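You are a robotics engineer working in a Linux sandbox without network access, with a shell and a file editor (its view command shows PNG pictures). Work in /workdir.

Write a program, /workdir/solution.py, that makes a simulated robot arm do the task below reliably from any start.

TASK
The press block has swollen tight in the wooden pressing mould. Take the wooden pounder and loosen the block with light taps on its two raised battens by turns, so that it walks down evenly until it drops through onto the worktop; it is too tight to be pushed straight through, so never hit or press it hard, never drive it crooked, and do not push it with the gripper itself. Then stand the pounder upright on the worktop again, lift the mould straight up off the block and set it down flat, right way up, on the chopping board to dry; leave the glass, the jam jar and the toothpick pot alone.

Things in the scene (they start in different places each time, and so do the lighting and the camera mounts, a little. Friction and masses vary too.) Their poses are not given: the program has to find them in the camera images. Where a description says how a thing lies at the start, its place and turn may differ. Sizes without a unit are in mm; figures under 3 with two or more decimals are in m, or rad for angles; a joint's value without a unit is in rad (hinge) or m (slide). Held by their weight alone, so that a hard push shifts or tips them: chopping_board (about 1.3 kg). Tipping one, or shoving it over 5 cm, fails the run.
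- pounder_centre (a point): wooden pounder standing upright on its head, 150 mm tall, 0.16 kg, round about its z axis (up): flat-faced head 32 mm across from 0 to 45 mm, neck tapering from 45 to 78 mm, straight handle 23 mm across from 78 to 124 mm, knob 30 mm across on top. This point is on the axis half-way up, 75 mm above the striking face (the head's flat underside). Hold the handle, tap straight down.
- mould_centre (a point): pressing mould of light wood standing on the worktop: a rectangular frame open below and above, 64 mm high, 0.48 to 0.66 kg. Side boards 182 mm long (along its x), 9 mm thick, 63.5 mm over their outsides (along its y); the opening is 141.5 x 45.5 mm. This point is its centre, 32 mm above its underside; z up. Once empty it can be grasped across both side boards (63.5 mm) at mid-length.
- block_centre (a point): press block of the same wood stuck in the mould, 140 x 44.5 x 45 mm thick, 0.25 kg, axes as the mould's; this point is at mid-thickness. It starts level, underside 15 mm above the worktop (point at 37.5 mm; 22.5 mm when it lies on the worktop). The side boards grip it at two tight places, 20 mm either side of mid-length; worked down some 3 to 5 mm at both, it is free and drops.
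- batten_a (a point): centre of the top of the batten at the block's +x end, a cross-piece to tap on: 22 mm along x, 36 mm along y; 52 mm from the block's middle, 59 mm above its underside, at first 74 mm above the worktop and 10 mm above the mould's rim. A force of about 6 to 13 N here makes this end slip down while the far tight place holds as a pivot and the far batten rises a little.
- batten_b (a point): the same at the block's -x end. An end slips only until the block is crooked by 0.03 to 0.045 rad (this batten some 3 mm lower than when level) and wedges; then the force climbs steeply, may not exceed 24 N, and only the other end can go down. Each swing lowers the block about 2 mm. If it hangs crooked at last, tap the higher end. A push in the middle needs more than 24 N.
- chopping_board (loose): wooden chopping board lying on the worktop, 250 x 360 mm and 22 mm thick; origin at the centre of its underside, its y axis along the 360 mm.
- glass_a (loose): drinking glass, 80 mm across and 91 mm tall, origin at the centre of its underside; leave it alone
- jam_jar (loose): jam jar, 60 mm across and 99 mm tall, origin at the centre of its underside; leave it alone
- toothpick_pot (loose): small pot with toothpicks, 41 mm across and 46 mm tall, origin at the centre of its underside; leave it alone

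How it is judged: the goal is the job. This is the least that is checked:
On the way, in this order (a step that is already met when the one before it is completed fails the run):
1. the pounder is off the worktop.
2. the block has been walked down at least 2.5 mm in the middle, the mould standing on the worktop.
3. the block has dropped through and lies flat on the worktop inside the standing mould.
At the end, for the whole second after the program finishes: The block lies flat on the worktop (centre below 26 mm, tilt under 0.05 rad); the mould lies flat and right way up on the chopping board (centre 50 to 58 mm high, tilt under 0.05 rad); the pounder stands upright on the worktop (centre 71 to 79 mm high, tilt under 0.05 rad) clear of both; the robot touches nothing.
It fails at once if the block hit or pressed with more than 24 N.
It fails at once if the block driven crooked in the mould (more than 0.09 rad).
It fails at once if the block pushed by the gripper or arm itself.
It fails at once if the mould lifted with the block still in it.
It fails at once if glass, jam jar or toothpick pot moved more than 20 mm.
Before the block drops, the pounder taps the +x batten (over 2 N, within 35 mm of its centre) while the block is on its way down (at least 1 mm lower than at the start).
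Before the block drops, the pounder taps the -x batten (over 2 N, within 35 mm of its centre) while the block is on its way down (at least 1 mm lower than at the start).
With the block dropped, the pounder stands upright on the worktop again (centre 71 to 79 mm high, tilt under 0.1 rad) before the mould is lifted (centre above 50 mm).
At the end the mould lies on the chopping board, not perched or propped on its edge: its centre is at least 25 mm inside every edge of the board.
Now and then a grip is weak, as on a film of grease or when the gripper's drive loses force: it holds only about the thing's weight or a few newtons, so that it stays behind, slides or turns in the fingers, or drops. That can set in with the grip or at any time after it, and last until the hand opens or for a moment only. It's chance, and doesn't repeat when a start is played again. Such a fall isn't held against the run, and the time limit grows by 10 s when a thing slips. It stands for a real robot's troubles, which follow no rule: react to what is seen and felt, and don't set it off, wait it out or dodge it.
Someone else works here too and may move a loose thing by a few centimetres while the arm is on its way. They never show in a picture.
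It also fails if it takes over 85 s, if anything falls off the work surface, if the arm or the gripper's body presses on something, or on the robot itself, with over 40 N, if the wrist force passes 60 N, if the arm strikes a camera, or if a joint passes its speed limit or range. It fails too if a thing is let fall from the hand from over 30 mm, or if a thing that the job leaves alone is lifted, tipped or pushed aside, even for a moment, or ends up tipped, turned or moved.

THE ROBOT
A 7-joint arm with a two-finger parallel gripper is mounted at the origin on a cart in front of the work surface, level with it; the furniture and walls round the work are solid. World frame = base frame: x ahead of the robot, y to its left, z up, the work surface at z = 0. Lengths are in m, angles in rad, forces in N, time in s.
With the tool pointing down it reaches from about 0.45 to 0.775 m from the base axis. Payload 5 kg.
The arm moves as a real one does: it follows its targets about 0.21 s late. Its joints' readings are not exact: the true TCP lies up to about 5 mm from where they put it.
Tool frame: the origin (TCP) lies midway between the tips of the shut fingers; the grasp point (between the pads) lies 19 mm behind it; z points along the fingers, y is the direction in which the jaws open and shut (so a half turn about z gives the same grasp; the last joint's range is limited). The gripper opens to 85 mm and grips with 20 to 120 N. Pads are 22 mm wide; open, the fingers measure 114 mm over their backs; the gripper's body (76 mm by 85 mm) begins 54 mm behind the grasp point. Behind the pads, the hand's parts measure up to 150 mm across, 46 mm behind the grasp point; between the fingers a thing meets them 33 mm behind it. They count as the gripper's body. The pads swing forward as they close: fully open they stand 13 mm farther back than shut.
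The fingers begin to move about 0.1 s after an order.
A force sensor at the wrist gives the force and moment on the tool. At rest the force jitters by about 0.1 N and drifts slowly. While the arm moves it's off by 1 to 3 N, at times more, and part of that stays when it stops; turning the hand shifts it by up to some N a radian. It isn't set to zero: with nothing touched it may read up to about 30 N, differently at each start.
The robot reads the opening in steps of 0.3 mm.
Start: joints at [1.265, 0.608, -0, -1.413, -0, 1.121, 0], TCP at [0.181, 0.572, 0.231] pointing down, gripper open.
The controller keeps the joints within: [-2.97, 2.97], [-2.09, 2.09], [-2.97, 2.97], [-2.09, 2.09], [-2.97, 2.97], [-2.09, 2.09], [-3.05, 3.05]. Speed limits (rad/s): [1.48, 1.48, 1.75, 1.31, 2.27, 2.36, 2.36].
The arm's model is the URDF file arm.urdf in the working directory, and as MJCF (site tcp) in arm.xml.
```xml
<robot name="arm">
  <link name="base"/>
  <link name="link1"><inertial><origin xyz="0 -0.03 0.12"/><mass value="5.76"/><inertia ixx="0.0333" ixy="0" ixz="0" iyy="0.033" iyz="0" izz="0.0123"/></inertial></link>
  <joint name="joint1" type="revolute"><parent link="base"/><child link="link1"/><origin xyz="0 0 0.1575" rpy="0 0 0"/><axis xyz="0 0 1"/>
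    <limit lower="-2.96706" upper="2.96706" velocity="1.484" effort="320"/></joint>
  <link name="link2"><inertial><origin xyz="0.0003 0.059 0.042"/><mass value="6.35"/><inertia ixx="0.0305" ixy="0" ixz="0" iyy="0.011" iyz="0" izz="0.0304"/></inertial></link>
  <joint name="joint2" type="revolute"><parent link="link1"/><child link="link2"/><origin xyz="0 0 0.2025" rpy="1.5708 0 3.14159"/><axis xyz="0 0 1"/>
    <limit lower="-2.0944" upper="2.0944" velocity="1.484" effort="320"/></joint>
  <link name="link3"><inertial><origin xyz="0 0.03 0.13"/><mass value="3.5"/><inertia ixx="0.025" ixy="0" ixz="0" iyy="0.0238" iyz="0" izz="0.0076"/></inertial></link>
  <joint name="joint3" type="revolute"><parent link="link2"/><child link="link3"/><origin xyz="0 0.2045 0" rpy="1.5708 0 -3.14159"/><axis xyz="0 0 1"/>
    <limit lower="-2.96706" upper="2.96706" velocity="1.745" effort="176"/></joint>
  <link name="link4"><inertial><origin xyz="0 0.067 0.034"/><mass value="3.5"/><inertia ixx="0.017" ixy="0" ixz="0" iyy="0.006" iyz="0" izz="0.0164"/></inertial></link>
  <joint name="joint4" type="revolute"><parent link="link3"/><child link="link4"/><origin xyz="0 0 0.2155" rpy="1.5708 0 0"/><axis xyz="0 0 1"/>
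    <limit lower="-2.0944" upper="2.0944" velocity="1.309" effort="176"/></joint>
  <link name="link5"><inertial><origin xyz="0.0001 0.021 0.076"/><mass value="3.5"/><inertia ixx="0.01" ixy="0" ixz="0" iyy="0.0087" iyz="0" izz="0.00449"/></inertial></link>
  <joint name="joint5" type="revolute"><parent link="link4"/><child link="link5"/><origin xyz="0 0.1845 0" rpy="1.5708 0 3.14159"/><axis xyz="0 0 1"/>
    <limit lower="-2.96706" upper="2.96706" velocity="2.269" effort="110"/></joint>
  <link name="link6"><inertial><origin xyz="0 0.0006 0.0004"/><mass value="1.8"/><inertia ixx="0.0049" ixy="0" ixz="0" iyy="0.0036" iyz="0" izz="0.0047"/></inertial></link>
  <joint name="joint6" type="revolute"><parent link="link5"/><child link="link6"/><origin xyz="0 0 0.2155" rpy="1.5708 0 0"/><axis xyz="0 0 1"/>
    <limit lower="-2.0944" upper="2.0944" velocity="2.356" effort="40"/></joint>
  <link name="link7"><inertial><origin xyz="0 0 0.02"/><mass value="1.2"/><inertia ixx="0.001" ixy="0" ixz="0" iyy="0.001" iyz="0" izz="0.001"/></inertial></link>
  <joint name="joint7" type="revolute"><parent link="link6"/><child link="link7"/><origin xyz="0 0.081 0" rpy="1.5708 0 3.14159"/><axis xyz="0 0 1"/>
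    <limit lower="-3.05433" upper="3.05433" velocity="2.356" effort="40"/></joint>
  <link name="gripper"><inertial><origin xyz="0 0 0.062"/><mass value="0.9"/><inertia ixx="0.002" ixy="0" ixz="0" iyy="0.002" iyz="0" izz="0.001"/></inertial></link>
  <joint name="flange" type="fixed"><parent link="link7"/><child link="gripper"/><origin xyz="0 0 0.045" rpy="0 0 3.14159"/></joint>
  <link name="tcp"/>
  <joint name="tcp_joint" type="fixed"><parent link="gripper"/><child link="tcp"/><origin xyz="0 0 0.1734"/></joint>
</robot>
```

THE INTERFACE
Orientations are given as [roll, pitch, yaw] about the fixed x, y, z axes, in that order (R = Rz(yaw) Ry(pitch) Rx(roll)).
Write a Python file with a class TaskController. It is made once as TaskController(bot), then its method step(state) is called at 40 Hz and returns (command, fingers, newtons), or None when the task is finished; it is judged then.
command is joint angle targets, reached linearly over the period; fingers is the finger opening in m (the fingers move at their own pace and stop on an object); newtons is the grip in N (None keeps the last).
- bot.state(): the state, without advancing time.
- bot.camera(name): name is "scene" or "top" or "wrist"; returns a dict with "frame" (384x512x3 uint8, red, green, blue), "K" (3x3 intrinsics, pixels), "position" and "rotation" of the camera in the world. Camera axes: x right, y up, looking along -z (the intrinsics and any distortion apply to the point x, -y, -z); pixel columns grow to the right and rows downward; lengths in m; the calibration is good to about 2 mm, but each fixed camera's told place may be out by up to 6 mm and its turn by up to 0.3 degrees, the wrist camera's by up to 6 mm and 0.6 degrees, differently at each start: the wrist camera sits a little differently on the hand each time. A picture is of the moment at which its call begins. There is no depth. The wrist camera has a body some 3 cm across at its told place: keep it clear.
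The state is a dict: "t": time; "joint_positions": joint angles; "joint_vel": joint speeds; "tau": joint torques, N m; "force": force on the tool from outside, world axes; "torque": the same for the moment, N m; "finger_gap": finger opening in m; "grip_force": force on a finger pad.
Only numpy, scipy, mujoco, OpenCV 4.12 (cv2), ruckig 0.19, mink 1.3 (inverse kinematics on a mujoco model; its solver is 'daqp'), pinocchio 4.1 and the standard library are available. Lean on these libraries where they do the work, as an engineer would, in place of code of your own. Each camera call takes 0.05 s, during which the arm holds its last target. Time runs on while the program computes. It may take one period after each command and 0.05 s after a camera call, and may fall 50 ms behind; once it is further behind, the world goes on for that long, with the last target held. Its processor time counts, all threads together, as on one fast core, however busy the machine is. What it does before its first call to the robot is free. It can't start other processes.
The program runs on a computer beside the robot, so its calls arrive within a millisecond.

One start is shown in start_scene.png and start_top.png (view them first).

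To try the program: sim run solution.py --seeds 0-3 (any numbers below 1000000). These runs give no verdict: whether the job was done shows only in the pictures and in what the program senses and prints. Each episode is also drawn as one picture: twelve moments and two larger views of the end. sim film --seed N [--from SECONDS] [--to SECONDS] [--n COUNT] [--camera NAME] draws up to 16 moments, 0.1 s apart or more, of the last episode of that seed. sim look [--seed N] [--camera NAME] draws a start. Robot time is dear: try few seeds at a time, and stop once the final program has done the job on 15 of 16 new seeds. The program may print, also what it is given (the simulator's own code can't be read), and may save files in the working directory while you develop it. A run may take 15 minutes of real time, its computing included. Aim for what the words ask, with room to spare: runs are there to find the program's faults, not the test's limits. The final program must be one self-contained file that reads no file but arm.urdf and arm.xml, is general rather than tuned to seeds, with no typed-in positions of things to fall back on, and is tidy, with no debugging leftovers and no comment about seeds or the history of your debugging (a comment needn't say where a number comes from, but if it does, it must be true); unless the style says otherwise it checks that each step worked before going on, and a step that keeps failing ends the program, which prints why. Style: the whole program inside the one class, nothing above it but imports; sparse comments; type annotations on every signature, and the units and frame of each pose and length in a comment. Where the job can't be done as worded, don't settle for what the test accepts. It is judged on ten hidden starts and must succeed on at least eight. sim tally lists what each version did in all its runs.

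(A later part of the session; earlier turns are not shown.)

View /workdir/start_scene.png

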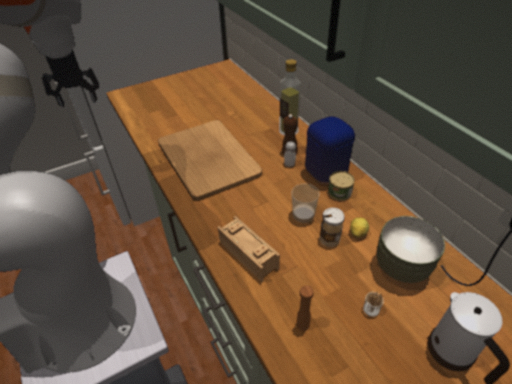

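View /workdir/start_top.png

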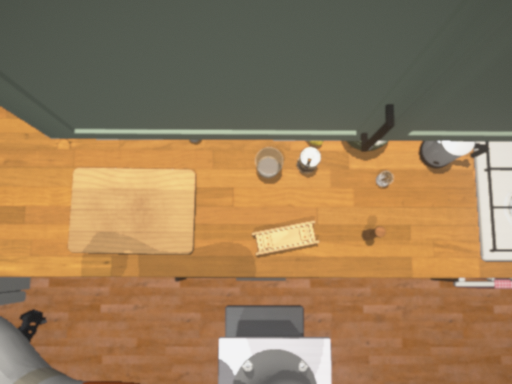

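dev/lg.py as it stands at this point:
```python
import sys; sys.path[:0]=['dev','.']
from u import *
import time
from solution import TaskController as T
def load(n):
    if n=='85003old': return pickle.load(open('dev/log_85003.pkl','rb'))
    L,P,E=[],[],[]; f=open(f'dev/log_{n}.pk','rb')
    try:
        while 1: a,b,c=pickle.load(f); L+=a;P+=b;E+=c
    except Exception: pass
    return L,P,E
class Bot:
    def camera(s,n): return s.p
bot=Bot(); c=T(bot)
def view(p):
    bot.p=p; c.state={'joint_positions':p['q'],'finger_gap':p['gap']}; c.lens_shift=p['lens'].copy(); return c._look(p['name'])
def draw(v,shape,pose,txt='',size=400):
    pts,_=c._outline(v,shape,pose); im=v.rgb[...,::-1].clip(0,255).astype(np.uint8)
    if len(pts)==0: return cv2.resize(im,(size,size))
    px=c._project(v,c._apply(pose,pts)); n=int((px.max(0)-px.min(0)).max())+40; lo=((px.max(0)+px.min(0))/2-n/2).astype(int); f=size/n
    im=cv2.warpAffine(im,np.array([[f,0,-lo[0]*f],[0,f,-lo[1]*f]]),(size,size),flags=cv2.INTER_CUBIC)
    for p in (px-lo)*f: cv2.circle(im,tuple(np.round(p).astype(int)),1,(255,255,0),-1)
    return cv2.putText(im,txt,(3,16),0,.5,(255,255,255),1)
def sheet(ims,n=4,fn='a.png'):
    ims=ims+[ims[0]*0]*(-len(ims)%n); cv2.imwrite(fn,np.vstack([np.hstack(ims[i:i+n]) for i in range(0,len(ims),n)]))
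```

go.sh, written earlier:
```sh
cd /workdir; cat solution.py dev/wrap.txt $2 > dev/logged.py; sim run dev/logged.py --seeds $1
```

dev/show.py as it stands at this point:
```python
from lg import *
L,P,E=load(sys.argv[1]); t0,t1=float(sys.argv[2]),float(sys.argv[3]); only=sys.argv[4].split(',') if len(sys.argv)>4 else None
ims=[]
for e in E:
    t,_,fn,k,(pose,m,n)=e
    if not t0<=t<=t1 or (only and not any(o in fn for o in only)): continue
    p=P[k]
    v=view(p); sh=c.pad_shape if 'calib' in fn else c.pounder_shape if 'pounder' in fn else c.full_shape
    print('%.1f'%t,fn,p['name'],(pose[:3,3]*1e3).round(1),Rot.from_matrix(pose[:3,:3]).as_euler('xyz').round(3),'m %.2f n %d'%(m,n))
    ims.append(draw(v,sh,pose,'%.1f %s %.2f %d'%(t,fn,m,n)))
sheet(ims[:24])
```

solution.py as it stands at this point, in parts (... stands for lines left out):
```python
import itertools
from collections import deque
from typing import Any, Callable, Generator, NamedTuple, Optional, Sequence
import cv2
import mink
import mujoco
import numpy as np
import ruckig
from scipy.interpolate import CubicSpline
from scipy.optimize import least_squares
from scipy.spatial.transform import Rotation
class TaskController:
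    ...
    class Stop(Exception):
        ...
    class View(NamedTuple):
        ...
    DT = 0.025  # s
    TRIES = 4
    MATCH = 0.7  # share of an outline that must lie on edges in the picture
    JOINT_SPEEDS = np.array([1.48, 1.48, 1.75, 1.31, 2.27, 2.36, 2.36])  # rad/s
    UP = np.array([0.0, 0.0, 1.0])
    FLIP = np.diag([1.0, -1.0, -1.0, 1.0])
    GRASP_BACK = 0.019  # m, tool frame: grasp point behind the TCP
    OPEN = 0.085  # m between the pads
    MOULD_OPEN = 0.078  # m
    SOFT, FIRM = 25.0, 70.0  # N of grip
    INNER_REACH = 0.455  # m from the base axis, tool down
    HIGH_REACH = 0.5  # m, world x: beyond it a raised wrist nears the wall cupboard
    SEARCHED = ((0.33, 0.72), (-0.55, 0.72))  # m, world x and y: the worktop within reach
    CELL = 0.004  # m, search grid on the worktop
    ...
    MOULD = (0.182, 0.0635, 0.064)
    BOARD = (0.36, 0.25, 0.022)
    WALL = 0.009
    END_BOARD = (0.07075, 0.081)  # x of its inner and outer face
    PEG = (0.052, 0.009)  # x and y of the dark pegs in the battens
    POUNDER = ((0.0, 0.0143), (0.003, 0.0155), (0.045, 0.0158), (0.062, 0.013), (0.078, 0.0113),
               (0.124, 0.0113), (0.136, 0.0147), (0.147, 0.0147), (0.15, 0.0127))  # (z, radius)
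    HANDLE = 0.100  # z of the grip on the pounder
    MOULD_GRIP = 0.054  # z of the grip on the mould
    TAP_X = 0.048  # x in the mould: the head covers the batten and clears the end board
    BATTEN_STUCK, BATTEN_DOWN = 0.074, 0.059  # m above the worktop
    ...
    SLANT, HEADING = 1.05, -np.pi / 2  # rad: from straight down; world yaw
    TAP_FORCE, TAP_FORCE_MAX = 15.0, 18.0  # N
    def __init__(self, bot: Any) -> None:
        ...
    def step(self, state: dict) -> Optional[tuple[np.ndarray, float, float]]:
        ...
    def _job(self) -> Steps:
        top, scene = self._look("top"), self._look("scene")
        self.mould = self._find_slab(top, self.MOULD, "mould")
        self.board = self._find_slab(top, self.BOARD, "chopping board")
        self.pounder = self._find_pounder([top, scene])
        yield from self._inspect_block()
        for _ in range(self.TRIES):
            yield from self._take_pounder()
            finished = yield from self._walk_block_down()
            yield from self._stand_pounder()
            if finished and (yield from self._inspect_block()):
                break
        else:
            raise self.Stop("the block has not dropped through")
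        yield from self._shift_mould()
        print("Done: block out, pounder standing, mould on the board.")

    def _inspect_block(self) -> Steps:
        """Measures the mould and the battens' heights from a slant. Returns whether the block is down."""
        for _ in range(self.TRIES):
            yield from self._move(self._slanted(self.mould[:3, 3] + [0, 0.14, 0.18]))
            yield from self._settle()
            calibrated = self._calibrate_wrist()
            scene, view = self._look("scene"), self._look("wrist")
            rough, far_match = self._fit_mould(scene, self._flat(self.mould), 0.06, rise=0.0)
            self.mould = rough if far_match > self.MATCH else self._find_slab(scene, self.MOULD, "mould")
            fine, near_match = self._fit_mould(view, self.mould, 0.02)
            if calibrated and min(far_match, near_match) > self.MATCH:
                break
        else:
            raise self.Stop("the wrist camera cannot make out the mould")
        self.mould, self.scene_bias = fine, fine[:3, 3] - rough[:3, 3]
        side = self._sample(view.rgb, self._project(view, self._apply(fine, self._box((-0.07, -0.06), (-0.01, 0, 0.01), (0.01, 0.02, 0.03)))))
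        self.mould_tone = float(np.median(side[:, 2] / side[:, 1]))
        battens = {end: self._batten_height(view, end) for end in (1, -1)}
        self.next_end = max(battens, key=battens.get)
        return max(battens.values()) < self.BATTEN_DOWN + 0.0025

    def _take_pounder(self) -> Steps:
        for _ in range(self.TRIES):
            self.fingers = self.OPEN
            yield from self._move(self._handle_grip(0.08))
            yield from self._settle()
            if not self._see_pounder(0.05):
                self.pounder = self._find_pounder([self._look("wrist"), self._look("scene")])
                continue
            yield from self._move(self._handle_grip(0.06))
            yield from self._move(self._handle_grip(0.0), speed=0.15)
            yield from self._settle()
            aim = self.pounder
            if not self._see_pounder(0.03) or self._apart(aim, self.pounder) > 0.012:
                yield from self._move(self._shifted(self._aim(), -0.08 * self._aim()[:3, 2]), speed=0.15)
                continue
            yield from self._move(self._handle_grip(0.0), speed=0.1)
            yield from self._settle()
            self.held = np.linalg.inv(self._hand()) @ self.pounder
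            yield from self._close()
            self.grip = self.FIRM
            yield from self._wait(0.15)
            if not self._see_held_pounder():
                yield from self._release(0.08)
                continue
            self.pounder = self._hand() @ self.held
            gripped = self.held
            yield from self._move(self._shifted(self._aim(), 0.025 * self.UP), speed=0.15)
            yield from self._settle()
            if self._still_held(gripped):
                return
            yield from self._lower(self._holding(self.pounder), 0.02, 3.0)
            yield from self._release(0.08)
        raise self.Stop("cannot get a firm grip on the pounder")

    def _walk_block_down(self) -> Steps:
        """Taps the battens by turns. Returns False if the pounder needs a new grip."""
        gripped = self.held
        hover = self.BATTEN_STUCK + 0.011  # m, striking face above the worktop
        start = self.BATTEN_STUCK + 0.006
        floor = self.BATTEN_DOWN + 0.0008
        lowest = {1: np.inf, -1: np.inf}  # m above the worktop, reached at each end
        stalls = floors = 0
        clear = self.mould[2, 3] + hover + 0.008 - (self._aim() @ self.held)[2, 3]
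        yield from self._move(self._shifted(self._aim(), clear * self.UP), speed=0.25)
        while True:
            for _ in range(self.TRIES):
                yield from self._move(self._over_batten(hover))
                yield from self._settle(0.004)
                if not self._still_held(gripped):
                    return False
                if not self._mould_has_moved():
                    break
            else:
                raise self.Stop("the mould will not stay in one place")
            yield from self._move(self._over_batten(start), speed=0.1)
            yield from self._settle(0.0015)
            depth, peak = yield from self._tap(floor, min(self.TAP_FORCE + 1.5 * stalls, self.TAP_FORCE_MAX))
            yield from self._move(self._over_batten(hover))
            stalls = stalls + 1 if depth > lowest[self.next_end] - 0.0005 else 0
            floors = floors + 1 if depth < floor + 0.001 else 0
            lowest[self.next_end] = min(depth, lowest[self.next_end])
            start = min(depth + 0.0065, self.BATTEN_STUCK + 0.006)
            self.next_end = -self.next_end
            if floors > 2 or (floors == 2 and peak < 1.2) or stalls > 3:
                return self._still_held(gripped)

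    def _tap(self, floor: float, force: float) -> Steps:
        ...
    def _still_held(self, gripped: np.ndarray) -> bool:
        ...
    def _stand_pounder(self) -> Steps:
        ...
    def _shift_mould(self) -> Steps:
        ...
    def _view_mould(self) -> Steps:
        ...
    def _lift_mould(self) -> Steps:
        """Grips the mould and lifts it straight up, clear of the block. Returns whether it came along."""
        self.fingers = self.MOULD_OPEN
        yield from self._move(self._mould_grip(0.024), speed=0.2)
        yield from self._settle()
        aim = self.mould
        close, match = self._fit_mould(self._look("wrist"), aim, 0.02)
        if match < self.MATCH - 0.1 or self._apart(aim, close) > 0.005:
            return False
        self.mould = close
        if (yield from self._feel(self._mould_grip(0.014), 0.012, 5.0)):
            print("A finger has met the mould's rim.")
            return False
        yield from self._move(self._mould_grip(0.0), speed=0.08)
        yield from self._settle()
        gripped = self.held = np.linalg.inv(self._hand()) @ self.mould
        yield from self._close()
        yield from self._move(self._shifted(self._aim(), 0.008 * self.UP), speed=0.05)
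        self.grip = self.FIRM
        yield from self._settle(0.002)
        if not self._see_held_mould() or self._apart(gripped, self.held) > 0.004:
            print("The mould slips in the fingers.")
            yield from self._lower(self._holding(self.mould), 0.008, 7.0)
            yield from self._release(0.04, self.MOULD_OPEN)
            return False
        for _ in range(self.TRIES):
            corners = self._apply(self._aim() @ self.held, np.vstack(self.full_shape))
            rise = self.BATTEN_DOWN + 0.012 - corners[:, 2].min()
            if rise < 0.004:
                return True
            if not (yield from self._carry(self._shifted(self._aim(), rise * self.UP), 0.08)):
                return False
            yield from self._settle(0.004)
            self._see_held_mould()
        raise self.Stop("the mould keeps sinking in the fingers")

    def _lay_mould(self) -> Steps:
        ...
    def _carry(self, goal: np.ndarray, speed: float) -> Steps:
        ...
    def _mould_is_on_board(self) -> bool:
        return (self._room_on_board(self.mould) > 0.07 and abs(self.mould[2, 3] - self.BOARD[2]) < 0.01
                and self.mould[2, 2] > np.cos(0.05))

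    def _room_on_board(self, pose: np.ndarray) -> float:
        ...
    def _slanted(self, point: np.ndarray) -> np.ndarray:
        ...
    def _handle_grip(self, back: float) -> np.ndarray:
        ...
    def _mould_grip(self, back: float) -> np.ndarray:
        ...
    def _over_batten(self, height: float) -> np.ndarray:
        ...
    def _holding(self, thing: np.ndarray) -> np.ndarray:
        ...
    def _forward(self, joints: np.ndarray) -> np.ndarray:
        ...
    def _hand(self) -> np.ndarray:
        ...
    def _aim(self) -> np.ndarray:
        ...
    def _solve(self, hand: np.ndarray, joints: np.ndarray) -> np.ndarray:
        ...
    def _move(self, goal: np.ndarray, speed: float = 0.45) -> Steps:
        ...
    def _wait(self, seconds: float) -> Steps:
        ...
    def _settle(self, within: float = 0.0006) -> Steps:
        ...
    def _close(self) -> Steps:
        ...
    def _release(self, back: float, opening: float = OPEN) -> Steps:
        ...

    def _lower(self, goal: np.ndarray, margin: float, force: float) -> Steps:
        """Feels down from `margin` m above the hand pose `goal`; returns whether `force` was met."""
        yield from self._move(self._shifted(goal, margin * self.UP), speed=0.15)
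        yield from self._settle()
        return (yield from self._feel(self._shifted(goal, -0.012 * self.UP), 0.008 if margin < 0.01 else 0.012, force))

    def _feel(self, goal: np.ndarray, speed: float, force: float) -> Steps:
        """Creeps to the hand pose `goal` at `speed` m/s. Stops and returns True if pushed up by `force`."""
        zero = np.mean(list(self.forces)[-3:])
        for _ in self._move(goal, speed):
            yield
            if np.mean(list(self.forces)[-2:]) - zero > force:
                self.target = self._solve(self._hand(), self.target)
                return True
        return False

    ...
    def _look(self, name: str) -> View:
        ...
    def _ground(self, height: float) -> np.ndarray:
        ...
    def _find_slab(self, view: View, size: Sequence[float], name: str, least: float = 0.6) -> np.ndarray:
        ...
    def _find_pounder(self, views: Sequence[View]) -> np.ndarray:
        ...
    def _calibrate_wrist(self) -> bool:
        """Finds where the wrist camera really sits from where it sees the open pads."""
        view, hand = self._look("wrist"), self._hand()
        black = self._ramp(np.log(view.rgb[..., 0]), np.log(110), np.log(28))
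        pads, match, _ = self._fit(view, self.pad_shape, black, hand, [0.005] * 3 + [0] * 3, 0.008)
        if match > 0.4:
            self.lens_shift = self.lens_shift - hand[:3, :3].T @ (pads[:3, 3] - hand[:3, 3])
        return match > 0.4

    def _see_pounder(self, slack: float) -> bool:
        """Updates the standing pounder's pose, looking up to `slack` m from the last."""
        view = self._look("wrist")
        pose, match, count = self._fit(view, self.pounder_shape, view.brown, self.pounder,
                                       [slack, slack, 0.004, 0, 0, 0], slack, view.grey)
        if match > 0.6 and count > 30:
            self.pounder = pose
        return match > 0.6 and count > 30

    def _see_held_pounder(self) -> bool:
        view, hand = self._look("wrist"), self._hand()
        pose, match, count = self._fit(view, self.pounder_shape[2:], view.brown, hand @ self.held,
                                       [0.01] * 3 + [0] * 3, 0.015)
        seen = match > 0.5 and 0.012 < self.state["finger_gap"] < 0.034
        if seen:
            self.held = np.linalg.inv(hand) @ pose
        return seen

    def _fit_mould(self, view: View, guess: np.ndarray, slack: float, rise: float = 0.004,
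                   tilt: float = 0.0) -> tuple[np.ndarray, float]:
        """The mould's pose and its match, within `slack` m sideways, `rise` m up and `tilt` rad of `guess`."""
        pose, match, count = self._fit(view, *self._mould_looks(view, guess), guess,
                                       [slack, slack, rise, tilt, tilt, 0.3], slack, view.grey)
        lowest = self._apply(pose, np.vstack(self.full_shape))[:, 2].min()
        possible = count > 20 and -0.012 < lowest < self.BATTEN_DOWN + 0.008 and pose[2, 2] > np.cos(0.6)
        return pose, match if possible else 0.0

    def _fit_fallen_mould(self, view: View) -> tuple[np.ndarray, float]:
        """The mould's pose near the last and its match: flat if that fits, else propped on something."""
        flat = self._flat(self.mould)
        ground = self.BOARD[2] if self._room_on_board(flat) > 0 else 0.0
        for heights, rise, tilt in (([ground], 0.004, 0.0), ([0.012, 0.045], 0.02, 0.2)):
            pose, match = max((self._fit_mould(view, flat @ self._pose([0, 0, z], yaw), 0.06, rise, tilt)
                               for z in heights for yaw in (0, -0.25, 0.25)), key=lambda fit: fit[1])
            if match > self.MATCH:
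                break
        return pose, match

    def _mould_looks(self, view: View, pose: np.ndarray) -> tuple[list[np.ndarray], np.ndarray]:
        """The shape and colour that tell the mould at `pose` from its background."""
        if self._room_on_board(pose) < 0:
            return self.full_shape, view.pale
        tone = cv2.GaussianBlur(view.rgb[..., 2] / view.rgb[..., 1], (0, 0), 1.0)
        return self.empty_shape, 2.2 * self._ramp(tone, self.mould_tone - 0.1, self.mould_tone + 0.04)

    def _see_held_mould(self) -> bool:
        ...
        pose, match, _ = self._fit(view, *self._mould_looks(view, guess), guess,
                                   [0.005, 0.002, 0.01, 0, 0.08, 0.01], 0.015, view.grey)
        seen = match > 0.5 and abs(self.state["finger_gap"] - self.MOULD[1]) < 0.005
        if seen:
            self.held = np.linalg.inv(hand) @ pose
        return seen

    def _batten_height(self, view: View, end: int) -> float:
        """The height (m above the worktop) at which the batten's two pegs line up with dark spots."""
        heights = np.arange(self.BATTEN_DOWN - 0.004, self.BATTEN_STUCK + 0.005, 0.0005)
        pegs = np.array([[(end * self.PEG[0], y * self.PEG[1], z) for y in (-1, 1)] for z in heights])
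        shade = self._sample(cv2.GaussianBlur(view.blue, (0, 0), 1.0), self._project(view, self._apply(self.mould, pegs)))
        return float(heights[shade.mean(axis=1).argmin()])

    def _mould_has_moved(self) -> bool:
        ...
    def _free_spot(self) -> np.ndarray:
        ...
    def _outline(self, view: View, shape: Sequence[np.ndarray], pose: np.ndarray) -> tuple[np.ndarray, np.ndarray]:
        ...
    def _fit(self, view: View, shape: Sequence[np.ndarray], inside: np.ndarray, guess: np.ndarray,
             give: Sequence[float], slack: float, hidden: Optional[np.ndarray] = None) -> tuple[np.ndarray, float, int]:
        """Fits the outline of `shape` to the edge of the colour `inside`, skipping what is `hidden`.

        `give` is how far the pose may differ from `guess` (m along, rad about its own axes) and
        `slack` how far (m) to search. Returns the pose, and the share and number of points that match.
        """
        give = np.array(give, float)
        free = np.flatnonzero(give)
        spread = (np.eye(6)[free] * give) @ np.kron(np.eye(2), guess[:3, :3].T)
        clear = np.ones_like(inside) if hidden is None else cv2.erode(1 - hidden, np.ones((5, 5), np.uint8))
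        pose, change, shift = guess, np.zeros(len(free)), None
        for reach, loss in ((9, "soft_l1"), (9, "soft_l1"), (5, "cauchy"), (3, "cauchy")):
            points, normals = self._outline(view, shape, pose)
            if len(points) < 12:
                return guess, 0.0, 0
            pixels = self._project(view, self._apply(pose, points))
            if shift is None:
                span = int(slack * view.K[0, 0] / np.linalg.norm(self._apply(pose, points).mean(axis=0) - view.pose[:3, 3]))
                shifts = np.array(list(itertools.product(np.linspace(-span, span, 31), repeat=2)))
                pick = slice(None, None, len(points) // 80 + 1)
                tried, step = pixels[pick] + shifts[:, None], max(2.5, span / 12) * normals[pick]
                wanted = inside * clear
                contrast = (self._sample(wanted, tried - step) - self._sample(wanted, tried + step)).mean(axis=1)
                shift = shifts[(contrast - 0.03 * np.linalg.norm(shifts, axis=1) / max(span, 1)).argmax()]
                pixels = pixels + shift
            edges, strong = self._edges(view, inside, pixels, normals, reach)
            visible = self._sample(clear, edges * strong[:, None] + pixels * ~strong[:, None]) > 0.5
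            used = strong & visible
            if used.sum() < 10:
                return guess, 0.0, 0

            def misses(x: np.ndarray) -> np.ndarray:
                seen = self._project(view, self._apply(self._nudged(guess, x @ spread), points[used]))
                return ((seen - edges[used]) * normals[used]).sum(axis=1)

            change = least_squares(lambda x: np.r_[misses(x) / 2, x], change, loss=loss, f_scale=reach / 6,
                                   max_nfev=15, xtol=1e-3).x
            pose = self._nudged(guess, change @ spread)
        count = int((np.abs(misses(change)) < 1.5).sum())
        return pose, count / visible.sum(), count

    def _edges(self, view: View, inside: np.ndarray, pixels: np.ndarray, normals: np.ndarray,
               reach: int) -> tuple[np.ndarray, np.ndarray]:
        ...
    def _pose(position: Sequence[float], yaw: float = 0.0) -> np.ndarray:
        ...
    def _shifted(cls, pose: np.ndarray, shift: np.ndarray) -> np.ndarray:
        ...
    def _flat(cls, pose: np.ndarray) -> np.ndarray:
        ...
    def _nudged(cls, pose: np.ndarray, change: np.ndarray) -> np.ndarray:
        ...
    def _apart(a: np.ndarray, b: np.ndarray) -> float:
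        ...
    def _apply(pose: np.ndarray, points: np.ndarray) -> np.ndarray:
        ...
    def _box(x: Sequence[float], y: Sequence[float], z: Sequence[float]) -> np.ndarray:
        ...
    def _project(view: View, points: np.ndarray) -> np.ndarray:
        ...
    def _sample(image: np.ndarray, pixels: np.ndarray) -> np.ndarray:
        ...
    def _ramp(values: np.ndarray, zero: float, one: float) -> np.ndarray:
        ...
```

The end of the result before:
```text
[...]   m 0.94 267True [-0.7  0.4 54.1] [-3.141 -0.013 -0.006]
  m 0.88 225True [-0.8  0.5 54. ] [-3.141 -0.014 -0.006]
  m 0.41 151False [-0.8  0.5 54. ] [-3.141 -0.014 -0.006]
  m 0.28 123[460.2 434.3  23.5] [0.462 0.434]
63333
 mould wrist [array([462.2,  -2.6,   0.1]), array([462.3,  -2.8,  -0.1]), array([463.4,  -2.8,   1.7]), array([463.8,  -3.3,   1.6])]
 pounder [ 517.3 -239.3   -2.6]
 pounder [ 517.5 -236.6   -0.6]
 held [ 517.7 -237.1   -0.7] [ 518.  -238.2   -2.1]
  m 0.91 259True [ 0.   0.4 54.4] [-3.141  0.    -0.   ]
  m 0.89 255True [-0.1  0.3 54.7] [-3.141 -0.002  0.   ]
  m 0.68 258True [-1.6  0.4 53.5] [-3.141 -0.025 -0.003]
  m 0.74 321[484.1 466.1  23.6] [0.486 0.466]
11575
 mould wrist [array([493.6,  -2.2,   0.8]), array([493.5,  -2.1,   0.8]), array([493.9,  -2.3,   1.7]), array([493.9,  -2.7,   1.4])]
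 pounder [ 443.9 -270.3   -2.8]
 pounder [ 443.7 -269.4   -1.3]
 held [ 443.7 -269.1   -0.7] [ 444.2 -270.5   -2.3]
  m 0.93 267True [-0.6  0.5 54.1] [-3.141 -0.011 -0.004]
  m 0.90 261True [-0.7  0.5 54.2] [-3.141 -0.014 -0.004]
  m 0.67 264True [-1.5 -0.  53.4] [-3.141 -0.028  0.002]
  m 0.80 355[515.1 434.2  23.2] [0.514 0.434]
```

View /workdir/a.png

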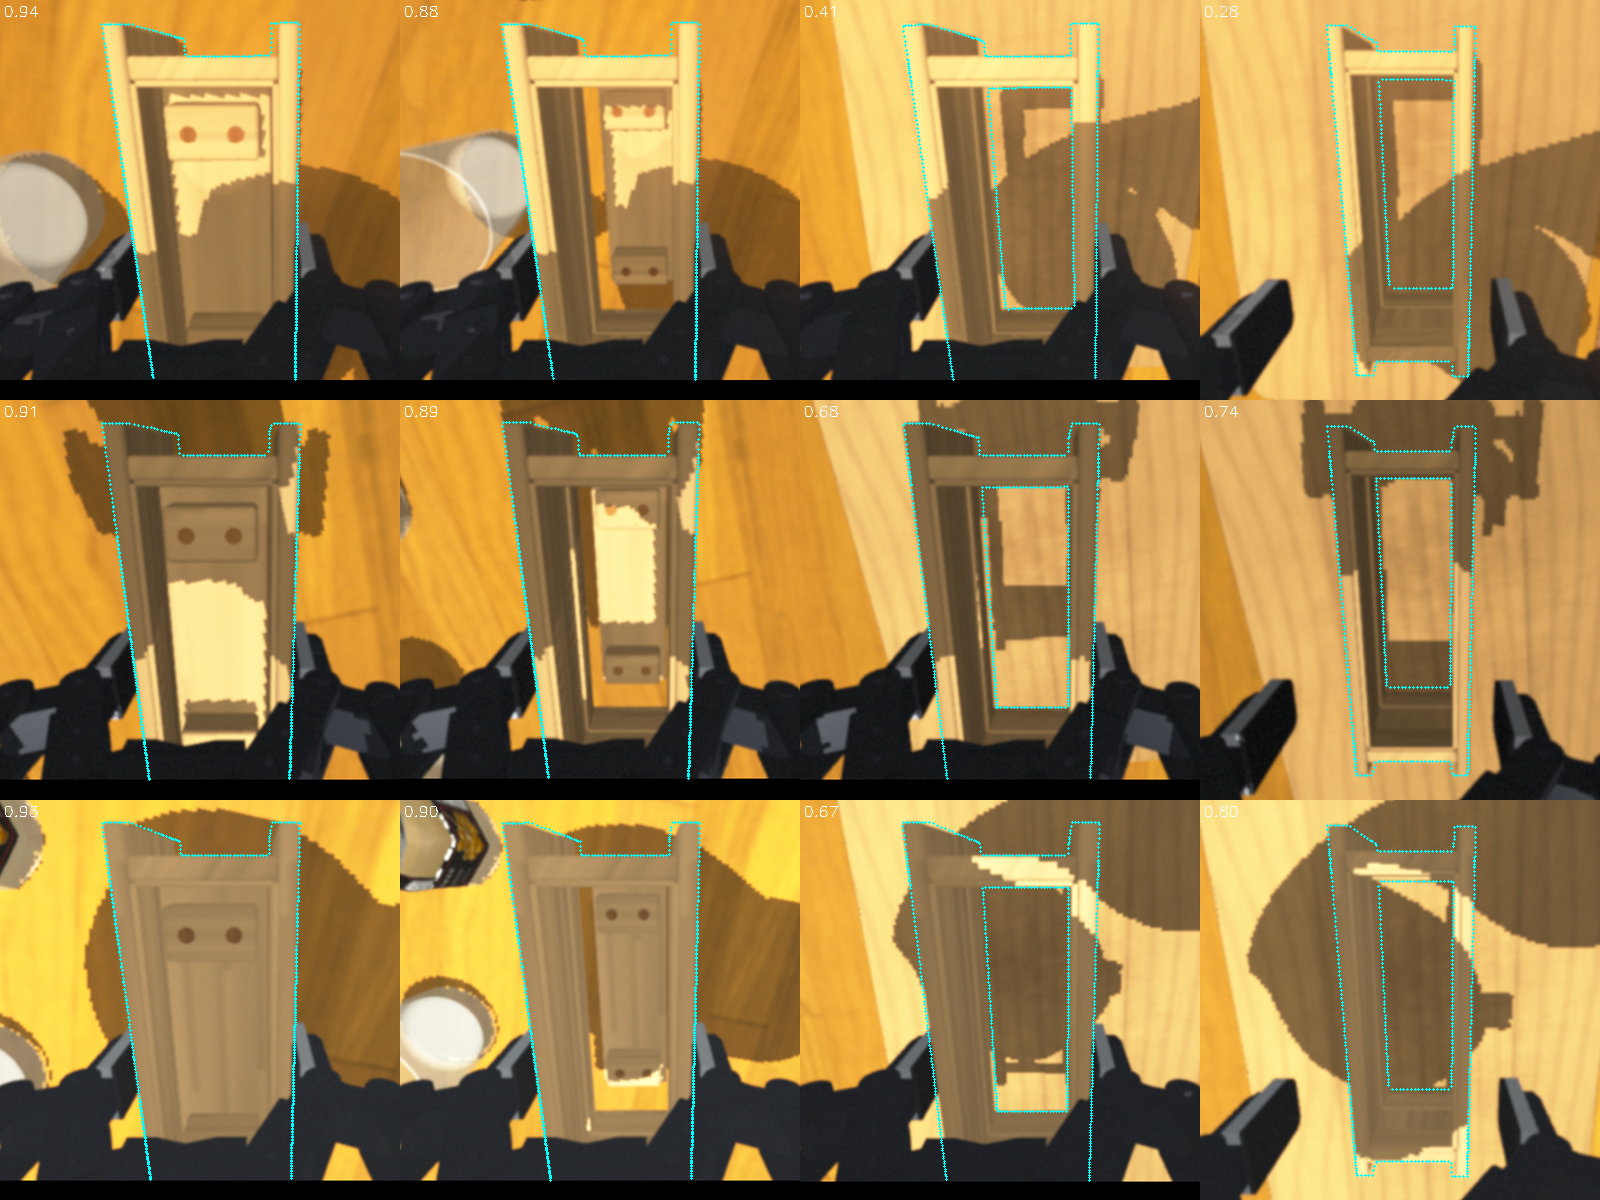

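```bash
cd /workdir && cat > dev/t3.py <<'E'
from lg import *
for n in ('75859','63333','11575'):
    L,P,E=load(n); print(n)
    c.board=c._find_slab(view(P[0]),c.BOARD,'b')
    k=[e for e in E if e[2]=='_fit_mould'][1]; v0=view(P[k[3]]); fine=k[4][0]
    side = c._sample(v0.rgb, c._project(v0, c._apply(fine, c._box((-0.07, -0.06), (-0.01, 0, 0.01), (0.01, 0.02, 0.03))))); c.mould_tone=np.median(side[:,2]/side[:,1])
    i=[j for j,e in enumerate(E) if e[2]=='_fit_fallen_mould'][0]; v=view(P[E[i-1][3]])
    for blur in (1.0,1.5):
      for gain in (3,4,5,7):
        tone = cv2.GaussianBlur(v.rgb[..., 2] / v.rgb[..., 1], (0, 0), blur); w=gain*c._ramp(tone, c.mould_tone - 0.1, c.mould_tone + 0.04)
        f=lambda d,z,yaw,sl:c._fit(v,c.empty_shape,w,c._pose([*c.board[:2,3]+d,z],yaw),[sl,sl,.004,0,0,.3],sl,v.grey)[1]
        print(blur,gain,'true',np.round([f([0,0],.022,-1.57,.04),f([.02,-.02],.022,-1.4,.04)],2),'false',np.round([f([-.075,0],.022,-1.57,.005),f([.075,0],.022,-1.57,.005),f([0,0],.022,-.8,.04),f([0,0],-.01,-1.57,.02),f([0,.05],.022,-1.57,.003)],2))
E
python3 dev/t3.py
```

```text
75859
1.0 3 true [0.53 0.53] false [0.14 0.   0.03 0.53 0.38]
1.0 4 true [0.67 0.67] false [0.16 0.   0.06 0.41 0.47]
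1.0 5 true [0.72 0.72] false [0.16 0.   0.09 0.5  0.52]
1.0 7 true [0.73 0.73] false [0.18 0.08 0.14 0.58 0.57]
1.5 3 true [0.4 0.4] false [0.15 0.   0.03 0.4  0.26]
1.5 4 true [0.61 0.61] false [0.15 0.   0.04 0.61 0.42]
1.5 5 true [0.69 0.69] false [0.15 0.   0.05 0.69 0.48]
1.5 7 true [0.73 0.74] false [0.16 0.02 0.07 0.53 0.52]
63333
1.0 3 true [0.83 0.37] false [0.29 0.   0.06 0.83 0.6 ]
1.0 4 true [0.84 0.38] false [0.3  0.   0.07 0.55 0.62]
1.0 5 true [0.84 0.38] false [0.32 0.06 0.07 0.56 0.59]
1.0 7 true [0.84 0.39] false [0.33 0.13 0.11 0.64 0.59]
1.5 3 true [0.82 0.36] false [0.3  0.   0.04 0.82 0.58]
1.5 4 true [0.87 0.37] false [0.3  0.   0.06 0.86 0.59]
1.5 5 true [0.86 0.36] false [0.28 0.   0.07 0.86 0.63]
1.5 7 true [0.86 0.34] false [0.31 0.03 0.07 0.57 0.65]
11575
1.0 3 true [0.81 0.81] false [0.   0.   0.07 0.81 0.56]
1.0 4 true [0.8  0.81] false [0.3  0.02 0.1  0.8  0.56]
1.0 5 true [0.8  0.49] false [0.33 0.06 0.11 0.8  0.57]
1.0 7 true [0.8 0.2] false [0.33 0.12 0.16 0.81 0.61]
1.5 3 true [0.8 0.8] false [0.19 0.   0.07 0.8  0.55]
1.5 4 true [0.81 0.81] false [0.13 0.   0.07 0.81 0.56]
1.5 5 true [0.8  0.81] false [0.29 0.04 0.09 0.81 0.56]
1.5 7 true [0.8  0.48] false [0.31 0.07 0.11 0.81 0.57]
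```

```bash
cd /workdir && python3 - <<'E'
s=open('solution.py').read()
def between(a,b,new):
    global s
    i=s.index(a); j=s.index(b,i); s=s[:i]+new+s[j:]
def rep(a,b):
    global s
    assert a in s,a
    s=s.replace(a,b)
between("    def _mould_looks","    def _batten_height",'''    def _fit_wood(self, view: View, guess: np.ndarray, give: Sequence[float], slack: float) -> tuple[np.ndarray, float]:
        """`_fit` for the mould, by the colour that tells it from the worktop or from the board."""
        if self._room_on_board(guess) < 0:
            return self._fit(view, self.full_shape, view.pale, guess, give, slack, view.grey)
        tone = cv2.GaussianBlur(view.rgb[..., 2] / view.rgb[..., 1], (0, 0), 1.0)
        faint = 4.5 * self._ramp(tone, self.mould_tone - 0.1, self.mould_tone + 0.04)
        pose, match = self._fit(view, self.empty_shape, faint, guess, give, slack, view.grey)
        return pose, 1.3 * match  # part of the outline never shows against the board

    def _see_held_mould(self) -> bool:
        view, hand = self._look("wrist"), self._hand()
        pose, match = self._fit_wood(view, hand @ self.held, [0.005, 0.002, 0.01, 0, 0.08, 0.01], 0.015)
        seen = match > self.MATCH and abs(self.state["finger_gap"] - self.MOULD[1]) < 0.005
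        if seen:
            self.held = np.linalg.inv(hand) @ pose
        return seen

''')
rep('''        pose, match, count = self._fit(view, *self._mould_looks(view, guess), guess,
                                       [slack, slack, rise, tilt, tilt, 0.3], slack, view.grey)
''','''        pose, match = self._fit_wood(view, guess, [slack, slack, rise, tilt, tilt, 0.3], slack)
''')
rep("possible = count > 20 and ","possible = ")
rep("pads, match, _ =","pads, match =")
between("    def _see_pounder","    def _fit_mould",'''    def _see_pounder(self, slack: float) -> bool:
        """Updates the standing pounder's pose, looking up to `slack` m from the last."""
        view = self._look("wrist")
        pose, match = self._fit(view, self.pounder_shape, view.brown, self.pounder,
                                [slack, slack, 0.004, 0, 0, 0], slack, view.grey)
        seen = match > self.MATCH and abs(pose[2, 3]) < 0.012
        if seen:
            self.pounder = pose
        return seen

    def _see_held_pounder(self) -> bool:
        view, hand = self._look("wrist"), self._hand()
        pose, match = self._fit(view, self.pounder_shape[2:], view.brown, hand @ self.held, [0.01] * 3 + [0] * 3, 0.015)
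        seen = match > 0.45 and 0.012 < self.state["finger_gap"] < 0.034
        if seen:
            self.held = np.linalg.inv(hand) @ pose
        return seen

''')
rep("-> tuple[np.ndarray, float, int]:","-> tuple[np.ndarray, float]:")
s=s.replace("return guess, 0.0, 0\n","return guess, 0.0\n")
rep("if used.sum() < 10:","if used.sum() < 20:")
rep('''        count = int((np.abs(misses(change)) < 1.5).sum())
        return pose, count / visible.sum(), count
''','''        return pose, float((np.abs(misses(change)) < 1.5).sum() / visible.sum())
''')
rep("and the share and number of points that match","and the share of its outline that matches")
rep("self.mould[2, 2] > np.cos(0.05))","self.mould[2, 2] > np.cos(0.1))")
rep("self.BATTEN_DOWN + 0.0025","self.BATTEN_DOWN + 0.0035")
rep('''            if finished and (yield from self._inspect_block()):
                break
''','''            if finished:
                if (yield from self._inspect_block()):
                    break
                print("The block still hangs in the mould; tapping deeper.")
                self.face_error = (self.face_error or 0.0) - 0.002
''')
rep('''                if not self._still_held(gripped):
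                    return False
                if not self._mould''','''                if not self._still_held(gripped):
                    self.face_error = trusted
                    return False
                trusted = self.face_error
                if not self._mould''')
rep("        stalls = floors = 0\n","        stalls = floors = 0\n        trusted = self.face_error\n")
rep("self.face_error = trusted\n","self.face_error = trusted or (None if self.face_error is None else 0.0)\n")
rep('''            yield from self._lower(self._holding(self.pounder), 0.02, 3.0)
''','''            yield from self._put_back(self.pounder, 3.0)
''')
rep("            yield from self._lower(self._holding(self.mould), 0.008, 7.0)\n","            yield from self._put_back(self.mould, 7.0)\n")
rep("    def _feel(",'''    def _put_back(self, pose: np.ndarray, force: float) -> Steps:
        """Feels straight down until the held thing is back at the height of its world `pose`."""
        gap = max((self._aim() @ self.held)[2, 3] - pose[2, 3], 0.0)  # m
        yield from self._feel(self._shifted(self._aim(), -(gap + 0.002) * self.UP), 0.012, force)

    def _feel(''')
rep("self._move(self._shifted(self._aim(), 0.025 * self.UP), speed=0.15)","self._move(self._shifted(self._aim(), 0.015 * self.UP), speed=0.15)")
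open('solution.py','w').write(s)
E
sed -i 's/(pose,m,n)=e/(pose,m,*_)=e; n=0/' dev/show.py
sed -i "s/_insp.currentframe().f_back.f_code.co_name/(lambda f:(f.f_back if f.f_code.co_name=='_fit_wood' else f).f_code.co_name)(_insp.currentframe().f_back)/" dev/wrap.txt
bash dev/go.sh 4-7
```

```text
seed 4: ran (53.88 s, 0.92 s of it while the program computed)
  peaks (forces smoothed over 0.04 s; joint_speed as a share of its limit): {'wrist_N': 12.58, 'joint_speed': 0.72}
  printed:
    log 79827
    lens [ 0.1 -0.7 -5.4] True
    t 3.6 batten 1 74.5
    t 3.6 batten -1 74.5
    t 13.5 tap 1 depth 71.3 peak 12.9 err -2.9
    t 17.6 tap -1 depth 69.4 peak 13.0 err -2.9
    t 21.4 tap 1 depth 66.4 peak 9.1 err -2.9
    t 25.3 tap -1 depth 63.7 peak 8.8 err -2.9
    t 29.2 tap 1 depth 60.2 peak 2.0 err -2.9
    t 32.6 tap -1 depth 60.2 peak 0.3 err -2.9
    lens [ 0.  -0.8 -5.4] True
    t 40.2 batten 1 60.0
    t 40.2 batten -1 60.0
    Done: block out, pounder standing, mould on the board.
seed 5: ran (57.48 s, 0.78 s of it while the program computed)
  peaks (forces smoothed over 0.04 s; joint_speed as a share of its limit): {'wrist_N': 13.08, 'joint_speed': 0.71}
  printed:
    log 25864
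    lens [-3.1 -1.7 -4.7] True
    t 3.3 batten 1 75.0
    t 3.3 batten -1 73.5
    t 13.4 tap 1 depth 71.3 peak 12.6 err -0.5
    t 17.2 tap -1 depth 70.4 peak 13.7 err -0.5
    t 21.1 tap 1 depth 68.5 peak 11.2 err -0.5
    t 24.9 tap -1 depth 66.1 peak 8.7 err -0.5
    t 28.8 tap 1 depth 63.2 peak 8.2 err -0.5
    t 32.6 tap -1 depth 60.2 peak 1.8 err -0.5
    t 36.1 tap 1 depth 60.2 peak 0.2 err -0.5
    lens [-3.  -1.7 -4.7] True
    t 44.0 batten 1 60.5
    t 44.0 batten -1 58.5
    Done: block out, pounder standing, mould on the board.
seed 6: ran (54.42 s, 0.79 s of it while the program computed)
  peaks (forces smoothed over 0.04 s; joint_speed as a share of its limit): {'wrist_N': 12.41, 'joint_speed': 0.71}
  printed:
    log 16428
    lens [ 1.1 -2.4  3.1] True
    t 3.3 batten 1 74.5
    t 3.3 batten -1 74.5
    t 13.8 tap 1 depth 71.6 peak 11.7 err -4.0
    t 17.4 tap -1 depth 70.7 peak 11.5 err -4.0
    t 21.1 tap 1 depth 69.0 peak 11.2 err -4.0
    t 24.9 tap -1 depth 66.4 peak 8.6 err -4.0
    t 29.3 tap 1 depth 60.2 peak 9.6 err -4.0
    t 32.7 tap -1 depth 60.2 peak 0.4 err -4.0
    lens [ 1.1 -2.4  3.2] True
    t 40.8 batten 1 60.5
    t 40.8 batten -1 60.0
    Done: block out, pounder standing, mould on the board.
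seed 7: ran (54.48 s, 0.88 s of it while the program computed)
  peaks (forces smoothed over 0.04 s; joint_speed as a share of its limit): {'wrist_N': 13.06, 'joint_speed': 0.71}
  printed:
    log 78315
    lens [ 1.4  1.2 -0.1] True
    t 3.4 batten 1 75.0
    t 3.4 batten -1 74.5
    t 13.9 tap 1 depth 71.4 peak 12.6 err -1.7
    t 17.6 tap -1 depth 70.5 peak 11.9 err -1.7
    t 21.5 tap 1 depth 67.2 peak 8.3 err -1.7
    t 25.2 tap -1 depth 64.9 peak 8.7 err -1.7
    t 29.3 tap 1 depth 60.3 peak 5.0 err -1.7
    t 32.7 tap -1 depth 60.3 peak 0.1 err -1.7
    lens [ 1.4  1.3 -0.2] True
    t 41.2 batten 1 60.0
    t 41.2 batten -1 60.0
    Done: block out, pounder standing, mould on the board.
seed 4 drawn, picture: /workdir/pics/film_14_4.png
seed 5 drawn, picture: /workdir/pics/film_14_5.png
seed 6 drawn, picture: /workdir/pics/film_14_6.png
seed 7 drawn, picture: /workdir/pics/film_14_7.png
4 run
```

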